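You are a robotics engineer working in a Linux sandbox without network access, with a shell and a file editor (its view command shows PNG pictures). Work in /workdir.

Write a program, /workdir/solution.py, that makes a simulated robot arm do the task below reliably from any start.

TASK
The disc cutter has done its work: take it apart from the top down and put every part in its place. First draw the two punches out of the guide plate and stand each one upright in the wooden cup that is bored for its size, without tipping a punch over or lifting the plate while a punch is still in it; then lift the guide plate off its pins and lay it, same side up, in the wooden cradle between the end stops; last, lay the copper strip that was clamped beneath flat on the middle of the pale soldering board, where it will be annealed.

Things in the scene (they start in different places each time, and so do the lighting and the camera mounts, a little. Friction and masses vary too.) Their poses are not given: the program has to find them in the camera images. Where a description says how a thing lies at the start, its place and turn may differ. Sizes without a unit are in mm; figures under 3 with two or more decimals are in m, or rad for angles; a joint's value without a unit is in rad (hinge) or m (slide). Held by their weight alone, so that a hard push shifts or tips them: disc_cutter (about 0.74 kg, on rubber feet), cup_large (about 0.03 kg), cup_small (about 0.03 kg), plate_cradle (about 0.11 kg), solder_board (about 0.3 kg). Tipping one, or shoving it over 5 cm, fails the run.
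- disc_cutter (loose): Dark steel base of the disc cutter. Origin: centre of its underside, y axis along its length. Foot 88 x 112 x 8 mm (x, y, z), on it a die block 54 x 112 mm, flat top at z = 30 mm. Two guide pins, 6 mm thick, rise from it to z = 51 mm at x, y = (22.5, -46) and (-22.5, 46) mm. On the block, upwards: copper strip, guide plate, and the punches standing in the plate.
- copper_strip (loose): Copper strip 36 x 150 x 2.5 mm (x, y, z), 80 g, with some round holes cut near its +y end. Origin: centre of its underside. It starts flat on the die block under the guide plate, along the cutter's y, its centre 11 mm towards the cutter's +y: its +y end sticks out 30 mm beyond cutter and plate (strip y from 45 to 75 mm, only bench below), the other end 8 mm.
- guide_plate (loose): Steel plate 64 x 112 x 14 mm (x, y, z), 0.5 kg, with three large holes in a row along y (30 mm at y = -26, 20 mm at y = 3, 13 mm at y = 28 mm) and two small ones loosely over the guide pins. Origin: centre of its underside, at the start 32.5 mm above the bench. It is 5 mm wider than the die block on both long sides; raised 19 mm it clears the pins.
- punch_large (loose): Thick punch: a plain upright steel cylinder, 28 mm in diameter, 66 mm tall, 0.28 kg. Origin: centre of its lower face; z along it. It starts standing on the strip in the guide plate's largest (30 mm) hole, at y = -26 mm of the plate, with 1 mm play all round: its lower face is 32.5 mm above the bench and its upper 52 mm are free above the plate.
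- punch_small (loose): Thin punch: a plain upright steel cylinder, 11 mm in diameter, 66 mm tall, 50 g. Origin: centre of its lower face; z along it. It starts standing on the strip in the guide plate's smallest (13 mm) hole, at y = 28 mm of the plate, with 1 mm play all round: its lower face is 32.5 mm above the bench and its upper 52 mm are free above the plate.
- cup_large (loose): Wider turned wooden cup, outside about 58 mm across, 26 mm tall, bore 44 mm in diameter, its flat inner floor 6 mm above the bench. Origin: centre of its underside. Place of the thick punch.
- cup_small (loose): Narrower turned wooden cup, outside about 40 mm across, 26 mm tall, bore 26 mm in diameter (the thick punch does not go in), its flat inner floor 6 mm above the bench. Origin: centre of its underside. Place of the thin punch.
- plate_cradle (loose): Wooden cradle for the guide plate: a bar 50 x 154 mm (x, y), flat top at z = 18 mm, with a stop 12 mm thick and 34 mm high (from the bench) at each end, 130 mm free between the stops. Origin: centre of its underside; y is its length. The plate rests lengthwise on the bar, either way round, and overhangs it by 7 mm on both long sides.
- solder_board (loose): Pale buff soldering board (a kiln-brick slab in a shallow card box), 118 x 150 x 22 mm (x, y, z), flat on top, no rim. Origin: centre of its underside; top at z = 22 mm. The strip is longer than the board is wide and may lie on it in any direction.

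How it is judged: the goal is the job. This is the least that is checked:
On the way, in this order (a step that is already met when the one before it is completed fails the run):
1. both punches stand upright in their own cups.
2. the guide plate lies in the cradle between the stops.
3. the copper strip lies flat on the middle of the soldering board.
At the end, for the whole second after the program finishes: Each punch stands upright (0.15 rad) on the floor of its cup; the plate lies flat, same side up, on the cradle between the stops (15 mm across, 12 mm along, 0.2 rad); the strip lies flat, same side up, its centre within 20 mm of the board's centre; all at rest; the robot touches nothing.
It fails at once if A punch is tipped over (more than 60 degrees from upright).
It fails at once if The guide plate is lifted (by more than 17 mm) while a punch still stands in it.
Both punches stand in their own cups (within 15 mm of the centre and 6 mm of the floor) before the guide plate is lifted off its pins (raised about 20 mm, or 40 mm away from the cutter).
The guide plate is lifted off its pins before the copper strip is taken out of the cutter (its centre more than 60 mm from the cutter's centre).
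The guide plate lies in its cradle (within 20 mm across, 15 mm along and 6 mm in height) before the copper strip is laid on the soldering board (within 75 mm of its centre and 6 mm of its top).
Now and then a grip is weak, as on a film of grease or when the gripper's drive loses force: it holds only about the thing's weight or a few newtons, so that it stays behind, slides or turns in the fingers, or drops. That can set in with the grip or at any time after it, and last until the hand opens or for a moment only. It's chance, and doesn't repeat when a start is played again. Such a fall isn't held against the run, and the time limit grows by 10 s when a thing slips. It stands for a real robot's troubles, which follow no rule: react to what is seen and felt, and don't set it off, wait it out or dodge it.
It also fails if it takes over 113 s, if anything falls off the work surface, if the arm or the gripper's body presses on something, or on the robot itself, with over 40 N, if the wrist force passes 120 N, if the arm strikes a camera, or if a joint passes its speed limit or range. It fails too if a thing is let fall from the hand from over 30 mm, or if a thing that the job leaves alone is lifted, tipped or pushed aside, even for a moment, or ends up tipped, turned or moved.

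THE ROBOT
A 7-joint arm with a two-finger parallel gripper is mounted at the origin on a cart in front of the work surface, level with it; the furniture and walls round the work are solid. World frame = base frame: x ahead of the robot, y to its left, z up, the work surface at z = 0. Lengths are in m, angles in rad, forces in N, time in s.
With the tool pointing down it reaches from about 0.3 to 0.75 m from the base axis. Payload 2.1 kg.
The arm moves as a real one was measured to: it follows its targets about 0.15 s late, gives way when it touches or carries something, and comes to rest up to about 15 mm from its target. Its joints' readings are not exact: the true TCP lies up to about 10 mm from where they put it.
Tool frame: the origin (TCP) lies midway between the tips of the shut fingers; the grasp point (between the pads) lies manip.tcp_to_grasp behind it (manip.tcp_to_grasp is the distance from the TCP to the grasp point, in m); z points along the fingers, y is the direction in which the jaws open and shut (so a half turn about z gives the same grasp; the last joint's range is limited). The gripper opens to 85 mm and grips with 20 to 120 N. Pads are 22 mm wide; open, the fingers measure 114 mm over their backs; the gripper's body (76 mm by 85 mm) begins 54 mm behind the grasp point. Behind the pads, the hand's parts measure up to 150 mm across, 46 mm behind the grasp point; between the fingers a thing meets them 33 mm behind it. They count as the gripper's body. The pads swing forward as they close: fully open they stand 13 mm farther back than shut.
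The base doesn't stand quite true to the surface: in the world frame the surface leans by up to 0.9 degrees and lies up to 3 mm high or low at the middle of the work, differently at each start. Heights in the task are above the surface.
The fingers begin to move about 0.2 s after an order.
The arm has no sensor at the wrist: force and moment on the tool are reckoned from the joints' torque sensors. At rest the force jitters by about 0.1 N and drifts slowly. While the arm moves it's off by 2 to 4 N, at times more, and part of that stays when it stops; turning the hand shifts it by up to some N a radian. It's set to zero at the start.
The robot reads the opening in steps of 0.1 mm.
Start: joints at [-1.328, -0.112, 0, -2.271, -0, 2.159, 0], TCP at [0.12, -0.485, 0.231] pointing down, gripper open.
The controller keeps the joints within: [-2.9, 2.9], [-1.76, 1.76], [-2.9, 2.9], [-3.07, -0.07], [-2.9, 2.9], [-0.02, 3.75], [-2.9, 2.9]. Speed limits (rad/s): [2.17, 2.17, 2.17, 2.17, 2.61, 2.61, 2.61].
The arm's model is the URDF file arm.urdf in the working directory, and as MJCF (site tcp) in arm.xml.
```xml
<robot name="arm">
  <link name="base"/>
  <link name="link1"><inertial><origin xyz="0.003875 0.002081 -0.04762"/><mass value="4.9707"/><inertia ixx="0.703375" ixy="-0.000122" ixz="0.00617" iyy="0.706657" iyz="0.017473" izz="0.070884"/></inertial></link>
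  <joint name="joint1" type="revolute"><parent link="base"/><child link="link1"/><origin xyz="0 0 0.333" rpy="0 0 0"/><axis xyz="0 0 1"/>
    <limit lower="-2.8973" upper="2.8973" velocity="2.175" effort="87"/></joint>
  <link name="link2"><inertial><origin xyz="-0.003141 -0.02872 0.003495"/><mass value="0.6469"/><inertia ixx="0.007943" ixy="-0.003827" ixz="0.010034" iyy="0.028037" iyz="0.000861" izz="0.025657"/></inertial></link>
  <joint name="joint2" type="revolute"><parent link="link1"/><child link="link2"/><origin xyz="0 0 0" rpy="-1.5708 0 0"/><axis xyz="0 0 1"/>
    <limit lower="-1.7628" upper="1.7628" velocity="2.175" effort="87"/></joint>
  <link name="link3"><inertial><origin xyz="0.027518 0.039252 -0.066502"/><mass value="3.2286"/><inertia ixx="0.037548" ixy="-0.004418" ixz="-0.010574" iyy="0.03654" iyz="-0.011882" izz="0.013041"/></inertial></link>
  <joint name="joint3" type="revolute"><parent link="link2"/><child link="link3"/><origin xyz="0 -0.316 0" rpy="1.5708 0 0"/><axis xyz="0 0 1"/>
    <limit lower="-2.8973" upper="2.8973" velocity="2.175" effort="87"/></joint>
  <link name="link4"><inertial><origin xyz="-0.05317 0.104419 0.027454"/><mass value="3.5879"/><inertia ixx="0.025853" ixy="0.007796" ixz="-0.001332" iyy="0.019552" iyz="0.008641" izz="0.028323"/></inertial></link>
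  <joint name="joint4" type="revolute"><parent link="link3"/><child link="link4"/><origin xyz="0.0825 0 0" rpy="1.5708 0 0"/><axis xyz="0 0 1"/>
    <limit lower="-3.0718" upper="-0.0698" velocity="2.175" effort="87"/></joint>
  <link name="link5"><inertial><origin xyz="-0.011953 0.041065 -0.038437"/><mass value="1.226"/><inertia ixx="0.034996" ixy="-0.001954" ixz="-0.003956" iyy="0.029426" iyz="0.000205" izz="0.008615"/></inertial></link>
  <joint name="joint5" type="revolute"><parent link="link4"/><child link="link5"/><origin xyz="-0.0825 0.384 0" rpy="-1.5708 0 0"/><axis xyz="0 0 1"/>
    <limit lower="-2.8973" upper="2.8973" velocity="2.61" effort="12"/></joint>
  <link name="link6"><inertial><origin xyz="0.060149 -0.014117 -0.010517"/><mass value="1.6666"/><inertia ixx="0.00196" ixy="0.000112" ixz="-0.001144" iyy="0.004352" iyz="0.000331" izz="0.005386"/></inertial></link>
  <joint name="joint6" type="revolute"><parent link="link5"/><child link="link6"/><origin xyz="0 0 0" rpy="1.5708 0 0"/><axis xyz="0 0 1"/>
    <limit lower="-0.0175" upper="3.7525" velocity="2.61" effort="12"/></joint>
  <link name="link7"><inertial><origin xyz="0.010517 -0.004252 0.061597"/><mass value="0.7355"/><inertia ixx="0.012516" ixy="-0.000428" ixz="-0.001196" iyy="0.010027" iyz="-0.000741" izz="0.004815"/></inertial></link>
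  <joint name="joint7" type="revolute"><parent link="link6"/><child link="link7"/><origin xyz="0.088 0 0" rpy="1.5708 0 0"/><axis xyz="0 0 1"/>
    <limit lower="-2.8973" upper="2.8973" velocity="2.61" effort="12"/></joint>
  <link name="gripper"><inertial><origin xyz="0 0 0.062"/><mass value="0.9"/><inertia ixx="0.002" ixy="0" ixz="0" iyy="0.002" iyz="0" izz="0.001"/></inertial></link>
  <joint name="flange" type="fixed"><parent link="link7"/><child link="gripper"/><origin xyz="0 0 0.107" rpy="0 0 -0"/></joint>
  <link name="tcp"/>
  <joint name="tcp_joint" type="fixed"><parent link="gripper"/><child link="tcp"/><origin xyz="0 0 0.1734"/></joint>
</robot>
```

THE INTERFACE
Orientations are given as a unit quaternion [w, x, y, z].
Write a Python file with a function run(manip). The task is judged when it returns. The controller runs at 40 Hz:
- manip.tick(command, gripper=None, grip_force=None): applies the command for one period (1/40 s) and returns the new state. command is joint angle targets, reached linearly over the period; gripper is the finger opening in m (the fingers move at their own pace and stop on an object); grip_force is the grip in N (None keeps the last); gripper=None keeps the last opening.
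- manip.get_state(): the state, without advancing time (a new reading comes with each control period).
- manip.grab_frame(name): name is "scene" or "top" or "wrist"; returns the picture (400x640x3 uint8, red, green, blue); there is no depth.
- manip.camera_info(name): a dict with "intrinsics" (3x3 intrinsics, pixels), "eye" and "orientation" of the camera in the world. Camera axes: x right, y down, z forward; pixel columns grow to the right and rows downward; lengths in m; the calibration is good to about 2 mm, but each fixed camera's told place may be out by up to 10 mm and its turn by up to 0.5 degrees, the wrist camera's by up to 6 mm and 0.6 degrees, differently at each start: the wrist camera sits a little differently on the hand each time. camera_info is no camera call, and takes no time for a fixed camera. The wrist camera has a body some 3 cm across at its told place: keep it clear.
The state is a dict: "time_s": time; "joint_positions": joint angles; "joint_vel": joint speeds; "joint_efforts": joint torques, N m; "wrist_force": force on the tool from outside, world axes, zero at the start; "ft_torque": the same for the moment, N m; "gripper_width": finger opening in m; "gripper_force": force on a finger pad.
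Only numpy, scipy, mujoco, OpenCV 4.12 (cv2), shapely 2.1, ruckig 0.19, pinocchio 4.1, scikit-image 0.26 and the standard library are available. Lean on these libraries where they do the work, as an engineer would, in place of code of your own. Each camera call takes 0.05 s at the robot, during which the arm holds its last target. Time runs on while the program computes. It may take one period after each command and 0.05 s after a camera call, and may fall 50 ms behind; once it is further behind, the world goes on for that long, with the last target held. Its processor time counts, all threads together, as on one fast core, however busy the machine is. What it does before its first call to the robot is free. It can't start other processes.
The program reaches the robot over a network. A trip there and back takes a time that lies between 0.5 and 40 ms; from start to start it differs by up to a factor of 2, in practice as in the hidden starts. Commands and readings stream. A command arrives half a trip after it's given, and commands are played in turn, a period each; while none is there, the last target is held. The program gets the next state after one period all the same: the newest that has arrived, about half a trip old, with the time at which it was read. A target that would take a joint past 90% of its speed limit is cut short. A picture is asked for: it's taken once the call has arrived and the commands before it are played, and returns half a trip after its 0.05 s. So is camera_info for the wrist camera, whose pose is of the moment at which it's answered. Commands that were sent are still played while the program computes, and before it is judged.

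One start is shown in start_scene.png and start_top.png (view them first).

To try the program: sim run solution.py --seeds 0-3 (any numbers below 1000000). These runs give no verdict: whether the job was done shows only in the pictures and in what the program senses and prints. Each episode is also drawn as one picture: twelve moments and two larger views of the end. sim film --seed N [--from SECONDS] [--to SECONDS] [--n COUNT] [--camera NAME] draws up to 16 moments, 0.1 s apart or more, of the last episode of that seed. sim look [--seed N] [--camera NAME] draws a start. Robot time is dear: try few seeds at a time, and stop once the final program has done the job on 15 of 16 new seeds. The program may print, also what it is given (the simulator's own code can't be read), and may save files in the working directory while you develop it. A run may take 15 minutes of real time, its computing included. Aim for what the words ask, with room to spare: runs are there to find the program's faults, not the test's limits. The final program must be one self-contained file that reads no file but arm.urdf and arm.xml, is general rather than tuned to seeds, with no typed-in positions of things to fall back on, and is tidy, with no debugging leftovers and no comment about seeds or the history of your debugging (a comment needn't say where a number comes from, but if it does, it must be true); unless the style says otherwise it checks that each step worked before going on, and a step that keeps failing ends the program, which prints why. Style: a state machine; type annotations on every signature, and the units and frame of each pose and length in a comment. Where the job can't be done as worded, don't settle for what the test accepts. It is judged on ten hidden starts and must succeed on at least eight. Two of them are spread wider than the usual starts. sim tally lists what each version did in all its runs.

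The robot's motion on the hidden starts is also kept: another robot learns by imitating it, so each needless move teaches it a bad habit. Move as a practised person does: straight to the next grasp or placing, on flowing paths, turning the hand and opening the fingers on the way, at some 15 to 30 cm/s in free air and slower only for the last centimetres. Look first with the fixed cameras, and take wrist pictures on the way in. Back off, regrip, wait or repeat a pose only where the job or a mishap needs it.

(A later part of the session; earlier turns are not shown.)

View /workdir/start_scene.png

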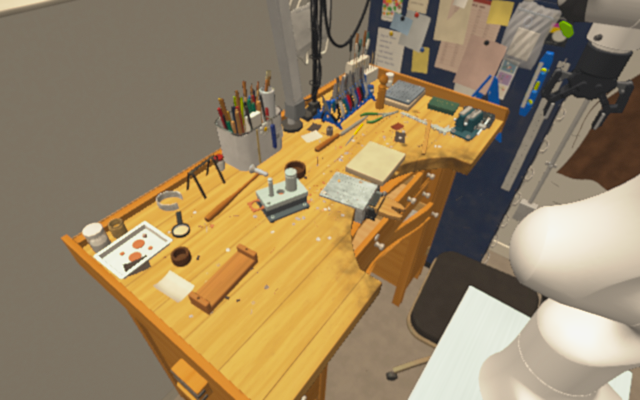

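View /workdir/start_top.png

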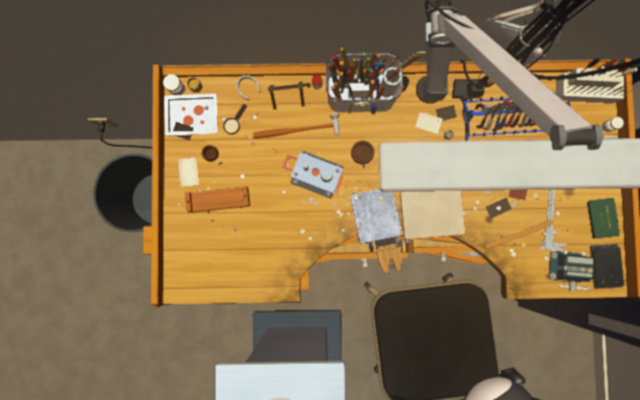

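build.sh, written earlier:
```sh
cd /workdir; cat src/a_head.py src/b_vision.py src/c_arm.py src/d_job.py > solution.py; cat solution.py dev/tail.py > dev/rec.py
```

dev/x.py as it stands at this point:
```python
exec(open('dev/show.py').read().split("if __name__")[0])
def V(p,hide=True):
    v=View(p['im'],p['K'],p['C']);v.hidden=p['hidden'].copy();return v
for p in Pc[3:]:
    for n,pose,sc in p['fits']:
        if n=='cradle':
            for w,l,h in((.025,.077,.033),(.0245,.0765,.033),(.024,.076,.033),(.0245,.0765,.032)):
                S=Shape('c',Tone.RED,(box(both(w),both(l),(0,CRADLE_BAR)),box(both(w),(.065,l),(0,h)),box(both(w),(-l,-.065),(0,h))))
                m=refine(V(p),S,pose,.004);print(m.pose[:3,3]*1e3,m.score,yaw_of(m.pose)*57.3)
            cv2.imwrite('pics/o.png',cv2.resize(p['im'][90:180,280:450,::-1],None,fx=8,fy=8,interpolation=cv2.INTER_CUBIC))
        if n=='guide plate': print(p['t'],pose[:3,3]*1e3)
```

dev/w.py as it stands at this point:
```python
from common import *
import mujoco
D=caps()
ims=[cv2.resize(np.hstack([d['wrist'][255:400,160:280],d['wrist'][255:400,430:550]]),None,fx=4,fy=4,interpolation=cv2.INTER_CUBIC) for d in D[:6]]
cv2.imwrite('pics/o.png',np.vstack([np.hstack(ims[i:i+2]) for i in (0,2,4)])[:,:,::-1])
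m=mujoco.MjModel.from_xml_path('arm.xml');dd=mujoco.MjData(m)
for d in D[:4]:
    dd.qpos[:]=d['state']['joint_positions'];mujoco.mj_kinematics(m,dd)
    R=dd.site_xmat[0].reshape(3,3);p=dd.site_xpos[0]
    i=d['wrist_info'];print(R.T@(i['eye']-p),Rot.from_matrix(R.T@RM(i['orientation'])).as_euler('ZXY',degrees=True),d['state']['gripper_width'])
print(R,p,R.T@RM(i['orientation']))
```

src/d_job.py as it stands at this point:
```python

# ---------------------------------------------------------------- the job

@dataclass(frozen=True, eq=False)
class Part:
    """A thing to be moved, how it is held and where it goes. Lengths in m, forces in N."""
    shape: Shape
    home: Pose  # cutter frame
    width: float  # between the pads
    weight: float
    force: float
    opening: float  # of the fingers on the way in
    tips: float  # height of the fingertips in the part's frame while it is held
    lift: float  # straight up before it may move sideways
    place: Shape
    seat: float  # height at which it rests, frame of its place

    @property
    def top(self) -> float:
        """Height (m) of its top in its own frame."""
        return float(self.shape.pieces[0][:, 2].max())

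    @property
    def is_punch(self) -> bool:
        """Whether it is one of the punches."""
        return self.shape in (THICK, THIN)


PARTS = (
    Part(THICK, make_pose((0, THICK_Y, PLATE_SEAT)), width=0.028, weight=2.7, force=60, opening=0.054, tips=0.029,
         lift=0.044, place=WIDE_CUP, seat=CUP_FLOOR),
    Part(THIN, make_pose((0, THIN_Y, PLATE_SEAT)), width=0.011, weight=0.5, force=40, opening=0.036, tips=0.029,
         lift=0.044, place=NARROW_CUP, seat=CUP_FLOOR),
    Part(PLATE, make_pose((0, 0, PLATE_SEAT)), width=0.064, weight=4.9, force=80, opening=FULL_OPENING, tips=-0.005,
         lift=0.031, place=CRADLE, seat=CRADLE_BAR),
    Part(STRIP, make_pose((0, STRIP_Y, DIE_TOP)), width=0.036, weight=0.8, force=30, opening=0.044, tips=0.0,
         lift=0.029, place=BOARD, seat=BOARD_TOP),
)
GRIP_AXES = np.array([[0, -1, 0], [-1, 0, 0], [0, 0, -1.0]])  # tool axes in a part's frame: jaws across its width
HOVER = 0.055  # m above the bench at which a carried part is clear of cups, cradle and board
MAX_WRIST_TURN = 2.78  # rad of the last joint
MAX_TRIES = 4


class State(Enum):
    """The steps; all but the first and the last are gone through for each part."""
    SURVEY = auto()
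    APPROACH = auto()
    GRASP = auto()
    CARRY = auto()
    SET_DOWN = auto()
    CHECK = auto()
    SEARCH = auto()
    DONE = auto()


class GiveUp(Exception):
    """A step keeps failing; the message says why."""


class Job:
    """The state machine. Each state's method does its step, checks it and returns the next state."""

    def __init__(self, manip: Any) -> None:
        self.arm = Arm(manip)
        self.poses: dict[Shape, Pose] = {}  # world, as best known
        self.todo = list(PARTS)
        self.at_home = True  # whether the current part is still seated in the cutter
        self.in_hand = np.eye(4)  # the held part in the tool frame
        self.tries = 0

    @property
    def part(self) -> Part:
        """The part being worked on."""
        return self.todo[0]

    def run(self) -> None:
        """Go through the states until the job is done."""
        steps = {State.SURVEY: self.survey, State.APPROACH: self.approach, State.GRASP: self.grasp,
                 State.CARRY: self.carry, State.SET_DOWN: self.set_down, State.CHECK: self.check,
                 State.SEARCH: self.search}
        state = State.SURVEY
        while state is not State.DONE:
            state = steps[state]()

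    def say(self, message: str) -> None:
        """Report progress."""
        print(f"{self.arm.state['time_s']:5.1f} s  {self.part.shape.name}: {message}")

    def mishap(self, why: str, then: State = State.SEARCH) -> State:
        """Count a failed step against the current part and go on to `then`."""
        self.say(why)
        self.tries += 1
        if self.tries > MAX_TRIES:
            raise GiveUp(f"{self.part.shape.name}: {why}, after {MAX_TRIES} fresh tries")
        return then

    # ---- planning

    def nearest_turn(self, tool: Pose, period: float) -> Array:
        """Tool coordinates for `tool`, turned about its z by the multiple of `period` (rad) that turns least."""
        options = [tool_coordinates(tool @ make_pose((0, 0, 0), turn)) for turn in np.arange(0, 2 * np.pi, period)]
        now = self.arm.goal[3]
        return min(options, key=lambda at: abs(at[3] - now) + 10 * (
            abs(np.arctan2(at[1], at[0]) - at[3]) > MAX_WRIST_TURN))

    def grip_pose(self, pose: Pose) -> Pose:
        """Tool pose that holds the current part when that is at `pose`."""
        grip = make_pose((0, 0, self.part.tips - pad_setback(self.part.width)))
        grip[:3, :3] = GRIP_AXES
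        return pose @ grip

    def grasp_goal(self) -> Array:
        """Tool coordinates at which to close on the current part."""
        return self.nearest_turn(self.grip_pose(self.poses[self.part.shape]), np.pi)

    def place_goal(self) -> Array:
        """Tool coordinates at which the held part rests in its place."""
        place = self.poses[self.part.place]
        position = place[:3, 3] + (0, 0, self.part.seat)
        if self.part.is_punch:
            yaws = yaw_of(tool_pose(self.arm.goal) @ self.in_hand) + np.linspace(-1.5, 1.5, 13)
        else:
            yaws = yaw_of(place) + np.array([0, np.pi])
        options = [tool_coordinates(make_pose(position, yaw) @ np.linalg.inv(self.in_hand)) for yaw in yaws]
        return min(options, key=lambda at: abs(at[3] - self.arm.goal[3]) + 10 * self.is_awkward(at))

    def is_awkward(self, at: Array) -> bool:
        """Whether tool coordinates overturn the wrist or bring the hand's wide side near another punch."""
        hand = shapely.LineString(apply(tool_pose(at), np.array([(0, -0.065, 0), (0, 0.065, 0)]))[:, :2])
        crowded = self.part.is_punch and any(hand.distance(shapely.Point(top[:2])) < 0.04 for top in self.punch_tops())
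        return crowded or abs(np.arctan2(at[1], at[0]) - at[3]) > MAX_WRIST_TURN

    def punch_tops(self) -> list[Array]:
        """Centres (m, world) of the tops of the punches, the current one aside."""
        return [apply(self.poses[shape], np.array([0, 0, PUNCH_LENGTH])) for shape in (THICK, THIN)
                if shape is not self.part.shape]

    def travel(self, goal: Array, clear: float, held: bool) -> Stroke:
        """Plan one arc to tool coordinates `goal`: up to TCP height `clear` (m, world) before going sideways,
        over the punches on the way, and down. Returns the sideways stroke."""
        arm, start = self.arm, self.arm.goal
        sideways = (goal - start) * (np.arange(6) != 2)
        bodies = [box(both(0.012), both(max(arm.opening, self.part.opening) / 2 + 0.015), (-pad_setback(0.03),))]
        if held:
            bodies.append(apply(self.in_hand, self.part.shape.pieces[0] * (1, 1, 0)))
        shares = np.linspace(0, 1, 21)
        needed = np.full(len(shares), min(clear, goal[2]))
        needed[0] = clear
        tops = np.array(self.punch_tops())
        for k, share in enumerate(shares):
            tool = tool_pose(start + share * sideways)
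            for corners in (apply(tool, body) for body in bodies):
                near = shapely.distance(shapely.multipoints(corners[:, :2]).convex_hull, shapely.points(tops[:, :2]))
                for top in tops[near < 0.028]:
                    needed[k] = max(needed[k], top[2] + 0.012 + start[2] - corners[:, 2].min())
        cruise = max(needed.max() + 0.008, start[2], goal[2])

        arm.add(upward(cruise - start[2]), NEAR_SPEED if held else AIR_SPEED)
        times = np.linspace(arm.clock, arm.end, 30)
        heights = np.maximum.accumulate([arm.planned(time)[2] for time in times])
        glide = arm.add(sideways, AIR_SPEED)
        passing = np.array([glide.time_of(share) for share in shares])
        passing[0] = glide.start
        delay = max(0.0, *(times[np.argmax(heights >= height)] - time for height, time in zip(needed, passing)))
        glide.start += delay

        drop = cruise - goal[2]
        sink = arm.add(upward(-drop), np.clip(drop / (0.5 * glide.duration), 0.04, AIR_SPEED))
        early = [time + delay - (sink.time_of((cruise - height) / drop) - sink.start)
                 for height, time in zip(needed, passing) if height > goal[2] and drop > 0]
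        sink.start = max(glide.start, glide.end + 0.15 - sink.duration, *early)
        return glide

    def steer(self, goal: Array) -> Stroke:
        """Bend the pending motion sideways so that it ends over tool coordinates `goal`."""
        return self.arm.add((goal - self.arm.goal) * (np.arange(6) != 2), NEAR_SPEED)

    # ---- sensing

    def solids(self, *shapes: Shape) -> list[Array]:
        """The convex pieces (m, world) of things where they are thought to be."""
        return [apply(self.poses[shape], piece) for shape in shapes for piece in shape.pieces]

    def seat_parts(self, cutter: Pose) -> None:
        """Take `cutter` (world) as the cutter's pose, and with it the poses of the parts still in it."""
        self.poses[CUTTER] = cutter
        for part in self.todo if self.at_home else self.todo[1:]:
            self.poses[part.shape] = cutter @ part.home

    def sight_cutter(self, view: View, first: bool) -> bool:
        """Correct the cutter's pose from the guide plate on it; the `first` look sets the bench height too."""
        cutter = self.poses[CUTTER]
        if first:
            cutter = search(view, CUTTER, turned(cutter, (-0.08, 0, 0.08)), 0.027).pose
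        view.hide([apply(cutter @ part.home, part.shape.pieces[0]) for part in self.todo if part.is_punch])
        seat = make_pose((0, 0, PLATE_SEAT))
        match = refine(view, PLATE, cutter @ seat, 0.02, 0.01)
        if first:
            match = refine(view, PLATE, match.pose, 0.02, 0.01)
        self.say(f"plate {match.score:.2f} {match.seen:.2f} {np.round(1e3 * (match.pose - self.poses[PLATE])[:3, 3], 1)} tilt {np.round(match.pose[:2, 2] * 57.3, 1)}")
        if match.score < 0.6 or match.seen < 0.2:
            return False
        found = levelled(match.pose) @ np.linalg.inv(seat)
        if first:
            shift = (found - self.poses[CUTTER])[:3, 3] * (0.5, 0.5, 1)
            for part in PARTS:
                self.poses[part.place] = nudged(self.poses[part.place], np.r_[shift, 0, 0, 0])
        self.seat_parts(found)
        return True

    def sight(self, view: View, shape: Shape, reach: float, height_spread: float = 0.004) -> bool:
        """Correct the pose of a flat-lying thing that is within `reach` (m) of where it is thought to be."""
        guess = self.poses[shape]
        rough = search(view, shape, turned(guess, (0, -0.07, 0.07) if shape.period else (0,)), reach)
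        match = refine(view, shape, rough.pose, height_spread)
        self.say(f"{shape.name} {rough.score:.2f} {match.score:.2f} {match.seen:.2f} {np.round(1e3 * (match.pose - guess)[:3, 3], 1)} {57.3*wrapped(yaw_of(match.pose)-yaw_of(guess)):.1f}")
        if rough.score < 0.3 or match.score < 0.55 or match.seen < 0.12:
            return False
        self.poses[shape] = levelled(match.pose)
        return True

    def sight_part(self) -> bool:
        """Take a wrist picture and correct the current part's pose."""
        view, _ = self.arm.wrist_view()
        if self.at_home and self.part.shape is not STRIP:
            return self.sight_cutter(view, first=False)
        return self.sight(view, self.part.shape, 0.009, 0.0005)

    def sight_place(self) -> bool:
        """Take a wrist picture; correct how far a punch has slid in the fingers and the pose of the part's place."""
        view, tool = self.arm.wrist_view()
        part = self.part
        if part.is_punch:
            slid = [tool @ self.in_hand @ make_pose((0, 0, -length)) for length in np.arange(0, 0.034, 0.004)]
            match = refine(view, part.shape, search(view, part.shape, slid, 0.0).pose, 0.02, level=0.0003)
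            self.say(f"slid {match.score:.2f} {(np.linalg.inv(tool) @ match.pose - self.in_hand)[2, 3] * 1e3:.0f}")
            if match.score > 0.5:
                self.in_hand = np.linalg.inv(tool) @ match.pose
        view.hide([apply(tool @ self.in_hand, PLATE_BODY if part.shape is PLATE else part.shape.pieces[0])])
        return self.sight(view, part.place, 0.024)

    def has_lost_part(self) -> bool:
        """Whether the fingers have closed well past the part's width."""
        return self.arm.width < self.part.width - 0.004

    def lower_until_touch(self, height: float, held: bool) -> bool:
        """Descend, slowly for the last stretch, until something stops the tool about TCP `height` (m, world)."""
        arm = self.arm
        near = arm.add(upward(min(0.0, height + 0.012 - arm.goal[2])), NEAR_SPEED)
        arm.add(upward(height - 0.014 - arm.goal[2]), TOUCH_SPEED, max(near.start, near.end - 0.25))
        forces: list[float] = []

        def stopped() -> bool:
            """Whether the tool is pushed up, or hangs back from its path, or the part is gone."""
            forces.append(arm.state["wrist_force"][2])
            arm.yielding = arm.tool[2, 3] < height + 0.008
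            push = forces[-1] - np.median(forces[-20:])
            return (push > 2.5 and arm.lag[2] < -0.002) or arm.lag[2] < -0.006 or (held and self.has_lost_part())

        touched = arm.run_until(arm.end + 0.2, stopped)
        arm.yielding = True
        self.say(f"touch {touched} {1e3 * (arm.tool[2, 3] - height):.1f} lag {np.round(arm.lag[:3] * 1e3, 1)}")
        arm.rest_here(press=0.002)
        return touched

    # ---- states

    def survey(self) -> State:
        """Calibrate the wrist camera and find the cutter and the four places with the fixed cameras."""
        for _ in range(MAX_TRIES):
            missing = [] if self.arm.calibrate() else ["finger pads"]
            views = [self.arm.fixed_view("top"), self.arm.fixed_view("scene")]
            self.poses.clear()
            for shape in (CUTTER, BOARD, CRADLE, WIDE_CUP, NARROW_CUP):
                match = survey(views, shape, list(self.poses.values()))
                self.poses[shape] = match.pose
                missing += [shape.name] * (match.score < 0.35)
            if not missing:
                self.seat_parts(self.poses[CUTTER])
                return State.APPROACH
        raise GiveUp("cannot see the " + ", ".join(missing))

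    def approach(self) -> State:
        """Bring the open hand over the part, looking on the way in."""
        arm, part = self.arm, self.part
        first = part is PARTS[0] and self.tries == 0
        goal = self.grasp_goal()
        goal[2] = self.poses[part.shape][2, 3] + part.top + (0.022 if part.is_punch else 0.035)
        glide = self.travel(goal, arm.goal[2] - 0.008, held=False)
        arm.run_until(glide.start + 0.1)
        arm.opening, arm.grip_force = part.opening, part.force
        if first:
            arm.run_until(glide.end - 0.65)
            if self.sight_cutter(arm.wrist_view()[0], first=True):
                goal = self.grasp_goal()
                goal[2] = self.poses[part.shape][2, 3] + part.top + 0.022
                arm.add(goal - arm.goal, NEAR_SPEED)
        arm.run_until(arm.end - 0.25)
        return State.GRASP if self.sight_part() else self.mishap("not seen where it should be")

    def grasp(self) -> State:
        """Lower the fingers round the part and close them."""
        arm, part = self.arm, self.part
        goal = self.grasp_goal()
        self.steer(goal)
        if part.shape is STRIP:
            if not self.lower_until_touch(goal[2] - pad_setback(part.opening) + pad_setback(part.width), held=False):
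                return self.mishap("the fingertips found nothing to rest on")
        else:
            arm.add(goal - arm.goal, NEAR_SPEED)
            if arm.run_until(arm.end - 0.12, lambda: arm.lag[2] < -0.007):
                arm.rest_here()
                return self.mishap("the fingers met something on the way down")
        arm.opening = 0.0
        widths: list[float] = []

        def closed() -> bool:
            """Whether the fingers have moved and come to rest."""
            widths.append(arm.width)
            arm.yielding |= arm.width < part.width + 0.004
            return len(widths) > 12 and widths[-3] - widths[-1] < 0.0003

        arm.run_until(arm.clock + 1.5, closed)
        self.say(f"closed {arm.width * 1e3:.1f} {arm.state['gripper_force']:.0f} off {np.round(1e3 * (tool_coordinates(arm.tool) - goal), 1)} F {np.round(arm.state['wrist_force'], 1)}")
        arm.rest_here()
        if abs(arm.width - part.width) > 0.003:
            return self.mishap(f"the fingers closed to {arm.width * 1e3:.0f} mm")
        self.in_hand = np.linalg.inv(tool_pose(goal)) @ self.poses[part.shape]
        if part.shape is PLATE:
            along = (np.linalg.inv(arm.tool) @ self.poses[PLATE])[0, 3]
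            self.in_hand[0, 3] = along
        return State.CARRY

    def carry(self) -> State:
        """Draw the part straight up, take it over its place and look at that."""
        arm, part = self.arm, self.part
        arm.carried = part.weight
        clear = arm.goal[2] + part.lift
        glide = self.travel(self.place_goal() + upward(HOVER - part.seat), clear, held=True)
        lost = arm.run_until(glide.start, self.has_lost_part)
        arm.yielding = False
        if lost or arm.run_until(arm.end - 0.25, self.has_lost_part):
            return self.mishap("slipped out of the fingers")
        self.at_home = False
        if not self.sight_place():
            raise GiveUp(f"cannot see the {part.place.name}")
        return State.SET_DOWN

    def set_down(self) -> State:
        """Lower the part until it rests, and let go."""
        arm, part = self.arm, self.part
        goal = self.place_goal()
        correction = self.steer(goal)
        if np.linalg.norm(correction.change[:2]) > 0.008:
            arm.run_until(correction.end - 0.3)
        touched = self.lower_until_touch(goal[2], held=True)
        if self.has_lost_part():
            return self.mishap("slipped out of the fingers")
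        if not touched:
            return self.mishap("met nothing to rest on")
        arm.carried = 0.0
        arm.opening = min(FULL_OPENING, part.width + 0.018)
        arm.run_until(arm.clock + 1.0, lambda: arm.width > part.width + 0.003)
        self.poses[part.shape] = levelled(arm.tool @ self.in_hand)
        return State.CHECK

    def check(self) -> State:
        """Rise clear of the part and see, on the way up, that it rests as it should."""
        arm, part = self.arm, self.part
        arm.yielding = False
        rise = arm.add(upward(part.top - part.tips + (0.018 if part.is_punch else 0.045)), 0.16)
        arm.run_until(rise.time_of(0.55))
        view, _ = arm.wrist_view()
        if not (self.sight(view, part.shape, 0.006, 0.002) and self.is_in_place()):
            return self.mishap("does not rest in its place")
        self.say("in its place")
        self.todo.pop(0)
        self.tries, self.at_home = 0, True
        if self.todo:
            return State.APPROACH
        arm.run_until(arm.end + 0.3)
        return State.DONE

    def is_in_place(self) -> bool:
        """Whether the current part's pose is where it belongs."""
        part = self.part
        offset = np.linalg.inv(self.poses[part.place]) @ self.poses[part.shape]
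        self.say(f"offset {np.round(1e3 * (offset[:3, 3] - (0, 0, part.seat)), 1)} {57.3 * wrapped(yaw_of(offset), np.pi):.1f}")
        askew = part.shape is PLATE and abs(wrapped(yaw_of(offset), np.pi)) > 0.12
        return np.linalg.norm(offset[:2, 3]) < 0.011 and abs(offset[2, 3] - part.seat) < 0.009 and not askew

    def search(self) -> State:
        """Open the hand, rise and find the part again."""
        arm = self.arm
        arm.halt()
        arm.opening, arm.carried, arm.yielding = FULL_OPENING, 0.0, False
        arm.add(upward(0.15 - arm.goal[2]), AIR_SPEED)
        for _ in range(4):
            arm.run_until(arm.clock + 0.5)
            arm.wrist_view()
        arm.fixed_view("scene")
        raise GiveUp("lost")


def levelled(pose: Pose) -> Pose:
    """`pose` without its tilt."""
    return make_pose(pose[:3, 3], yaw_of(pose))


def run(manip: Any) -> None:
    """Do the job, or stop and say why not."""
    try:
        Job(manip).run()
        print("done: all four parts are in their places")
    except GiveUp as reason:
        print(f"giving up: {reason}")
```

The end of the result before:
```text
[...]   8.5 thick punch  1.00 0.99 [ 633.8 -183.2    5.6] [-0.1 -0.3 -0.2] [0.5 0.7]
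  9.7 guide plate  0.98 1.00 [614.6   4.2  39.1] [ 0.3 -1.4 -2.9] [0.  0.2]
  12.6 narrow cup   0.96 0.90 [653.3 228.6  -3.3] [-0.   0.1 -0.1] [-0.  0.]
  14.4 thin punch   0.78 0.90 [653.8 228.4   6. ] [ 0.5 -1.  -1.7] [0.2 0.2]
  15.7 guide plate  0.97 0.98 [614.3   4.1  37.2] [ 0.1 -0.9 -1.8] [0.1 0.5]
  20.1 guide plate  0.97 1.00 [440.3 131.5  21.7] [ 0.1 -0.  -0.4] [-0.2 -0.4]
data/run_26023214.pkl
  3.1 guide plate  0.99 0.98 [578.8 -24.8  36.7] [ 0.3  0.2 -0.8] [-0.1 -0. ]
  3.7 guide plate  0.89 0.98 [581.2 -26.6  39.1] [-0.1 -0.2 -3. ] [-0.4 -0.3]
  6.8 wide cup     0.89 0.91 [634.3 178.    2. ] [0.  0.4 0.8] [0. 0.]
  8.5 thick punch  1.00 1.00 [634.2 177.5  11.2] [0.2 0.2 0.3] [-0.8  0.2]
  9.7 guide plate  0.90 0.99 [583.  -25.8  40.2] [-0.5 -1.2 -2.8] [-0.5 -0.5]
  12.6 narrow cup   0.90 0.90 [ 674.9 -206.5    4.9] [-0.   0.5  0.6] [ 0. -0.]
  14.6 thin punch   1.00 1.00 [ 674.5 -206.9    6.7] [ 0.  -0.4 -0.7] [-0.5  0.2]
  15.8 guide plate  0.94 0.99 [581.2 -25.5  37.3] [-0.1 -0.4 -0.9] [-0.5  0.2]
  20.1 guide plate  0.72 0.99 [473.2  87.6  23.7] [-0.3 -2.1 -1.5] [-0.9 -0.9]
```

```bash
cd /workdir; cat > dev/x.py <<'E'
exec(open('dev/show.py').read().split("if __name__")[0])
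p=[p for p in Pc if abs(p['t']-14.4)<.1][0];v=View(p['im'],p['K'],p['C']);n,pose,sc=p['fits'][-1]
P,N=outline(v,THIN,pose,3);print(*find_edges(v,v.project(P),N,2.5,lambda r:v.contrast(Tone.STEEL,r)),sep='\n');print(v.wood)
c=v.contrast(Tone.STEEL,v.rgb)
o=np.hstack([p['im'][190:310,310:390,::-1],np.dstack([(c*60+60).clip(0,255).astype(np.uint8)[190:310,310:390]]*3)]);o=cv2.resize(o,None,fx=8,fy=8,interpolation=cv2.INTER_CUBIC)
for a in v.project(P): cv2.circle(o,tuple(((a-(310,190)+.5)*8).astype(int)),2,(0,255,0),-1)
cv2.imwrite('pics/o.png',o)
E
python dev/x.py 26009608
```

View /workdir/pics/o.png

```text
[-1.4 -1.4 -1.2 -1.  -0.6 -0.3 -0.   0.4  0.7  1.   1.5  1.9  1.8  1.1  0.4  0.9  0.5  0.  -0.1  0.3  0.2  0.  -0.4 -1.2 -1.7 -2.2 -2.3 -2.6 -2.7 -3.  -3.  -3.  -3.  -3.  -3.  -2.5 -1.6 -0.7  0.5
  1.7  2.5  2.5  2.5  2.5  2.3  2.   2.   1.8  2.5  2.3  2.2  1.8  1.5  0.5  0.1 -0.5 -0.9 -1.8 -1.3 -1.3]
[1.3 1.3 1.4 1.4 1.4 1.4 1.4 1.4 1.4 1.4 1.3 1.3 1.4 1.6 1.5 1.4 1.6 1.4 1.4 1.4 1.1 1.3 1.2 1.1 1.3 1.4 1.4 1.4 1.4 1.2 1.  0.8 0.8 0.9 1.  1.2 1.3 1.1 1.3 1.3 1.2 1.1 1.2 1.2 1.3 1.2 1.3 1.3 1.2
 1.2 1.3 1.  1.2 1.4 1.4 0.7 1.1 1.4 1.6 1.3]
[224. 160.  75.]
```

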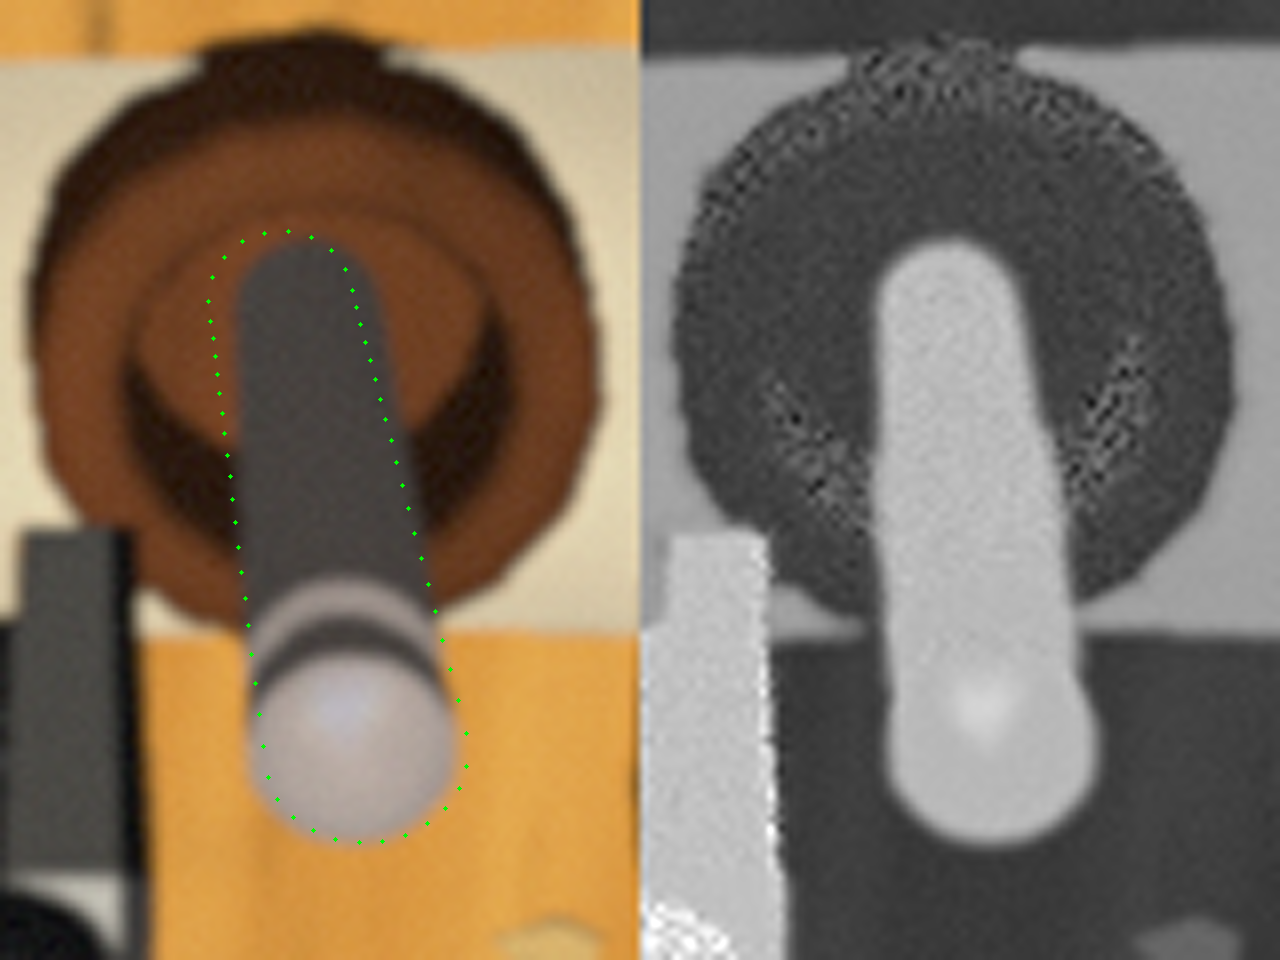

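```bash
cd /workdir; cat > dev/x.py <<'E'
exec(open('dev/show.py').read().split("if __name__")[0])
for p in Pc[3:]:
  if p['t']>14.3 and p['n']=='wrist':
    v=View(p['im'],p['K'],p['C']);pose=[p for p in Pc if abs(p['t']-14.4)<.1][0]['fits'][-1][1]
    m=refine(v,THIN,pose,.002,.1);print(p['t'],m.score,m.pose[:3,3]*1e3,m.pose[:2,2]*57.3)
for l in L:
    if 13.3<l['time_s']<14.5: print('%.3f'%l['time_s'],l['x']*1e3,l['wrist_force'],'%.1f %.1f'%(l['gripper_width']*1e3,l['gripper_force']))
E
python dev/x.py 26009608; sim film --seed 3 --from 13.5 --to 15 --n 16 --camera wrist
```

```text
14.3583 0.9830508232116699 [644.2 218.4   5.6] [-2.8  0.7]
14.9583 1.0 [644.9 216.8   5.3] [-1.5  1.1]
15.5667 1.0 [645.1 216.5   5.3] [-2.   1.4]
16.1667 0.96875 [645.1 216.6   5.2] [-1.8  1.1]
16.775 0.96875 [645.1 216.6   5.2] [-1.9  1.1]
13.325 [  642.8   219.3    46.5 -1492.5    -0.2    -1. ] [-0.6 -0.4 -2.1] 9.7 40.3
13.350 [  642.8   219.3    45.9 -1492.4    -0.2    -0.9] [-0.4 -0.7 -2.8] 9.7 40.3
13.375 [  642.8   219.3    45.2 -1492.4    -0.2    -0.8] [ 1.1 -0.4 -2.9] 9.7 40.3
13.400 [  642.8   219.3    44.6 -1492.4    -0.2    -0.7] [ 0.2 -0.7 -2.4] 9.7 40.3
13.425 [  642.8   219.3    44.  -1492.4    -0.2    -0.6] [-0.2 -1.  -1.7] 9.7 40.3
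13.450 [  642.8   219.3    43.3 -1492.4    -0.1    -0.6] [-0.5 -0.7 -1.8] 9.7 40.3
13.475 [  642.8   219.3    42.7 -1492.4    -0.1    -0.5] [-0.2 -0.8 -1.4] 9.7 40.3
13.500 [  642.8   219.3    42.1 -1492.4    -0.1    -0.5] [-1.8 -1.2  7.6] 9.7 41.4
13.525 [  643.    219.4    42.1 -1492.4    -0.     -0.1] [-0.5 -0.5  1.7] 9.7 40.5
13.550 [  643.2   219.4    42.2 -1492.4     0.1     0.4] [0.5 0.3 0.1] 9.7 40.4
13.575 [  643.2   219.4    42.2 -1492.4     0.1     0.5] [-0.5 -0.1  1.8] 9.7 40.5
13.600 [  643.2   219.4    42.1 -1492.4     0.1     0.5] [-0.5 -0.2  1.8] 9.7 40.5
13.625 [  643.2   219.4    42.1 -1492.4     0.1     0.4] [-0.5 -0.3  1.9] 9.7 40.5
13.650 [  643.2   219.4    42.1 -1492.4     0.1     0.4] [-0.4 -0.1  2.8] 9.7 40.6
13.675 [  643.2   219.4    42.1 -1492.4     0.1     0.4] [-0.6 -0.3  3.4] 9.7 40.6
13.700 [  643.2   219.4    42.  -1492.4     0.1     0.3] [-0.6 -0.2  4. ] 9.7 40.6
13.725 [  643.2   219.4    42.  -1492.4     0.1     0.3] [-0.9 -0.2  4.4] 9.7 40.7
13.750 [  643.2   219.4    42.1 -1492.4     0.1     0.4] [-1.5 -0.5  4. ] 9.7 40.7
13.775 [  643.2   219.4    42.1 -1492.4     0.1     0.5] [-1.1 -0.4  3.1] 9.7 40.7
13.800 [  643.2   219.4    42.1 -1492.4     0.1     0.5] [-1.1 -0.3  3.3] 9.7 40.7
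13.825 [  643.2   219.4    42.1 -1492.4     0.1     0.5] [-1.  -0.4  3.3] 9.7 40.7
13.850 [  643.2   219.4    42.1 -1492.4     0.1     0.5] [-1.  -0.4  3.3] 9.7 40.7
13.875 [  643.2   219.4    42.1 -1492.4     0.1     0.5] [ 0.6  0.2 -1.1] 12.2 0.0
13.900 [  643.1   219.4    42.  -1492.4     0.1     0.2] [-0.1  0.2 -1.4] 15.7 0.0
13.925 [  643.    219.4    41.9 -1492.4     0.     -0. ] [ 0.1  0.3 -1. ] 19.4 0.0
13.950 [  643.    219.4    41.8 -1492.4    -0.     -0.1] [-0.   0.5 -1. ] 23.1 0.0
13.975 [  643.    219.4    41.8 -1492.4    -0.     -0.1] [-0.1  0.4 -1.2] 26.8 0.0
14.000 [  643.    219.4    41.8 -1492.4    -0.     -0.1] [-0.   0.3 -0.7] 28.7 0.0
14.025 [  643.    219.4    41.8 -1492.4    -0.     -0.1] [-0.1  0.4 -0.9] 28.9 0.0
14.050 [  643.    219.4    41.8 -1492.4    -0.     -0.1] [-0.   0.5 -1.1] 29.0 0.0
14.075 [  643.    219.4    42.  -1492.4     0.      0.1] [-0.5  0.7 -1.9] 29.0 0.0
14.100 [  643.2   219.4    42.4 -1492.4     0.2     0.7] [-0.1  0.5 -2.3] 29.0 0.0
14.125 [  643.4   219.5    43.1 -1492.4     0.3     1.3] [-0.3  0.4 -3.1] 29.0 0.0
14.150 [  643.5   219.5    44.3 -1492.4     0.5     1.9] [-0.8  0.6 -3.1] 29.0 0.0
14.175 [  643.7   219.6    46.  -1492.4     0.6     2.2] [-0.1  0.3 -3.4] 29.0 0.0
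14.200 [  643.8   219.6    48.3 -1492.4     0.6     2.5] [ 0.9 -0.2 -3.6] 29.0 0.0
14.225 [  643.8   219.6    51.  -1492.4     0.7     2.7] [ 0.3 -1.  -3.6] 29.0 0.0
14.250 [  643.9   219.7    54.2 -1492.4     0.7     2.8] [-0.5 -0.7 -4.5] 29.0 0.0
14.275 [  643.9   219.7    57.7 -1492.4     0.8     3. ] [-0.8 -1.1 -5. ] 29.0 0.0
14.383 [  644.4   219.8    74.8 -1492.4     0.8     3.3] [ 0.3 -2.4 -2.2] 29.0 0.0
14.408 [  644.6   219.9    78.7 -1492.4     0.9     3.3] [ 0.5 -1.8 -1.9] 29.0 0.0
14.433 [  644.6   219.9    82.2 -1492.4     0.9     3.4] [ 0.6 -1.7 -0.9] 29.0 0.0
14.458 [  644.6   219.9    85.1 -1492.4     0.8     3.3] [-0.2 -0.3 -1.1] 29.0 0.0
14.483 [  644.4   219.9    87.5 -1492.4     0.8     3. ] [-1.1  0.6 -2.5] 29.0 0.0
picture: /workdir/pics/part_0_3.png
```

```bash
cd /workdir; python - <<'E'
s=open('src/d_job.py').read()
s=s.replace("match = refine(view, shape, rough.pose, height_spread)","match = refine(view, shape, rough.pose, height_spread, 0.05 if shape in (THICK, THIN) else 0.005)")
open('src/d_job.py','w').write(s)
E
sh dev/build.sh
cat > dev/hook.sh <<'E'
# usage: hook.sh SHAPE DIST : let go of SHAPE once, DIST m (level) from the cutter seat
cd /workdir; cp dev/rec.py dev/rech.py; cat >> dev/rech.py <<F
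_H={}
def HOOK(j,g,f):
    a=j.arm
    for name,dist in $1:
        if j.todo and j.part.shape is globals()[name] and a.carried and (name not in _H or a.clock<_H[name]):
            p=a.forward(a.state['joint_positions'])[:3,3]-(j.poses[CUTTER]@j.part.home)[:3,3]
            if name in _H or (np.hypot(p[0],p[1])>dist if dist>=0 else p[2]-j.part.tips>-dist):
                _H.setdefault(name,a.clock+.12);return j.part.width+.004,f
    return g,f
F
E
sh dev/hook.sh "[('THICK',0.06)]"; sim run dev/rech.py --seeds 4;  python dev/show.py - 5
```

View /workdir/pics/o.png

```text
seed 4: ran (10.03 s, 0.4 s of it while the program computed)
  peaks (forces smoothed over 0.04 s; joint_speed as a share of its limit): {'wrist_N': 3.84, 'joint_speed': 0.37}
  printed:
      2.9 s  thick punch: plate 1.00 0.33 [ 2.9 -9.8  4.4] tilt [-0.2  0.4]
      3.5 s  thick punch: plate 0.99 0.66 [ 3.1 -1.6  2.4] tilt [0.1 0.5]
      4.7 s  thick punch: closed 26.7 59 off [-0.2  0.7 -0.2  0.7 -0.5 -1.9] F [ 1.9  1.3 -0.9]
      6.2 s  thick punch: slipped out of the fingers
    giving up: lost
    data/run_26159570.pkl
seed 4 drawn, picture: /workdir/pics/film_31_4.png
1 run
```

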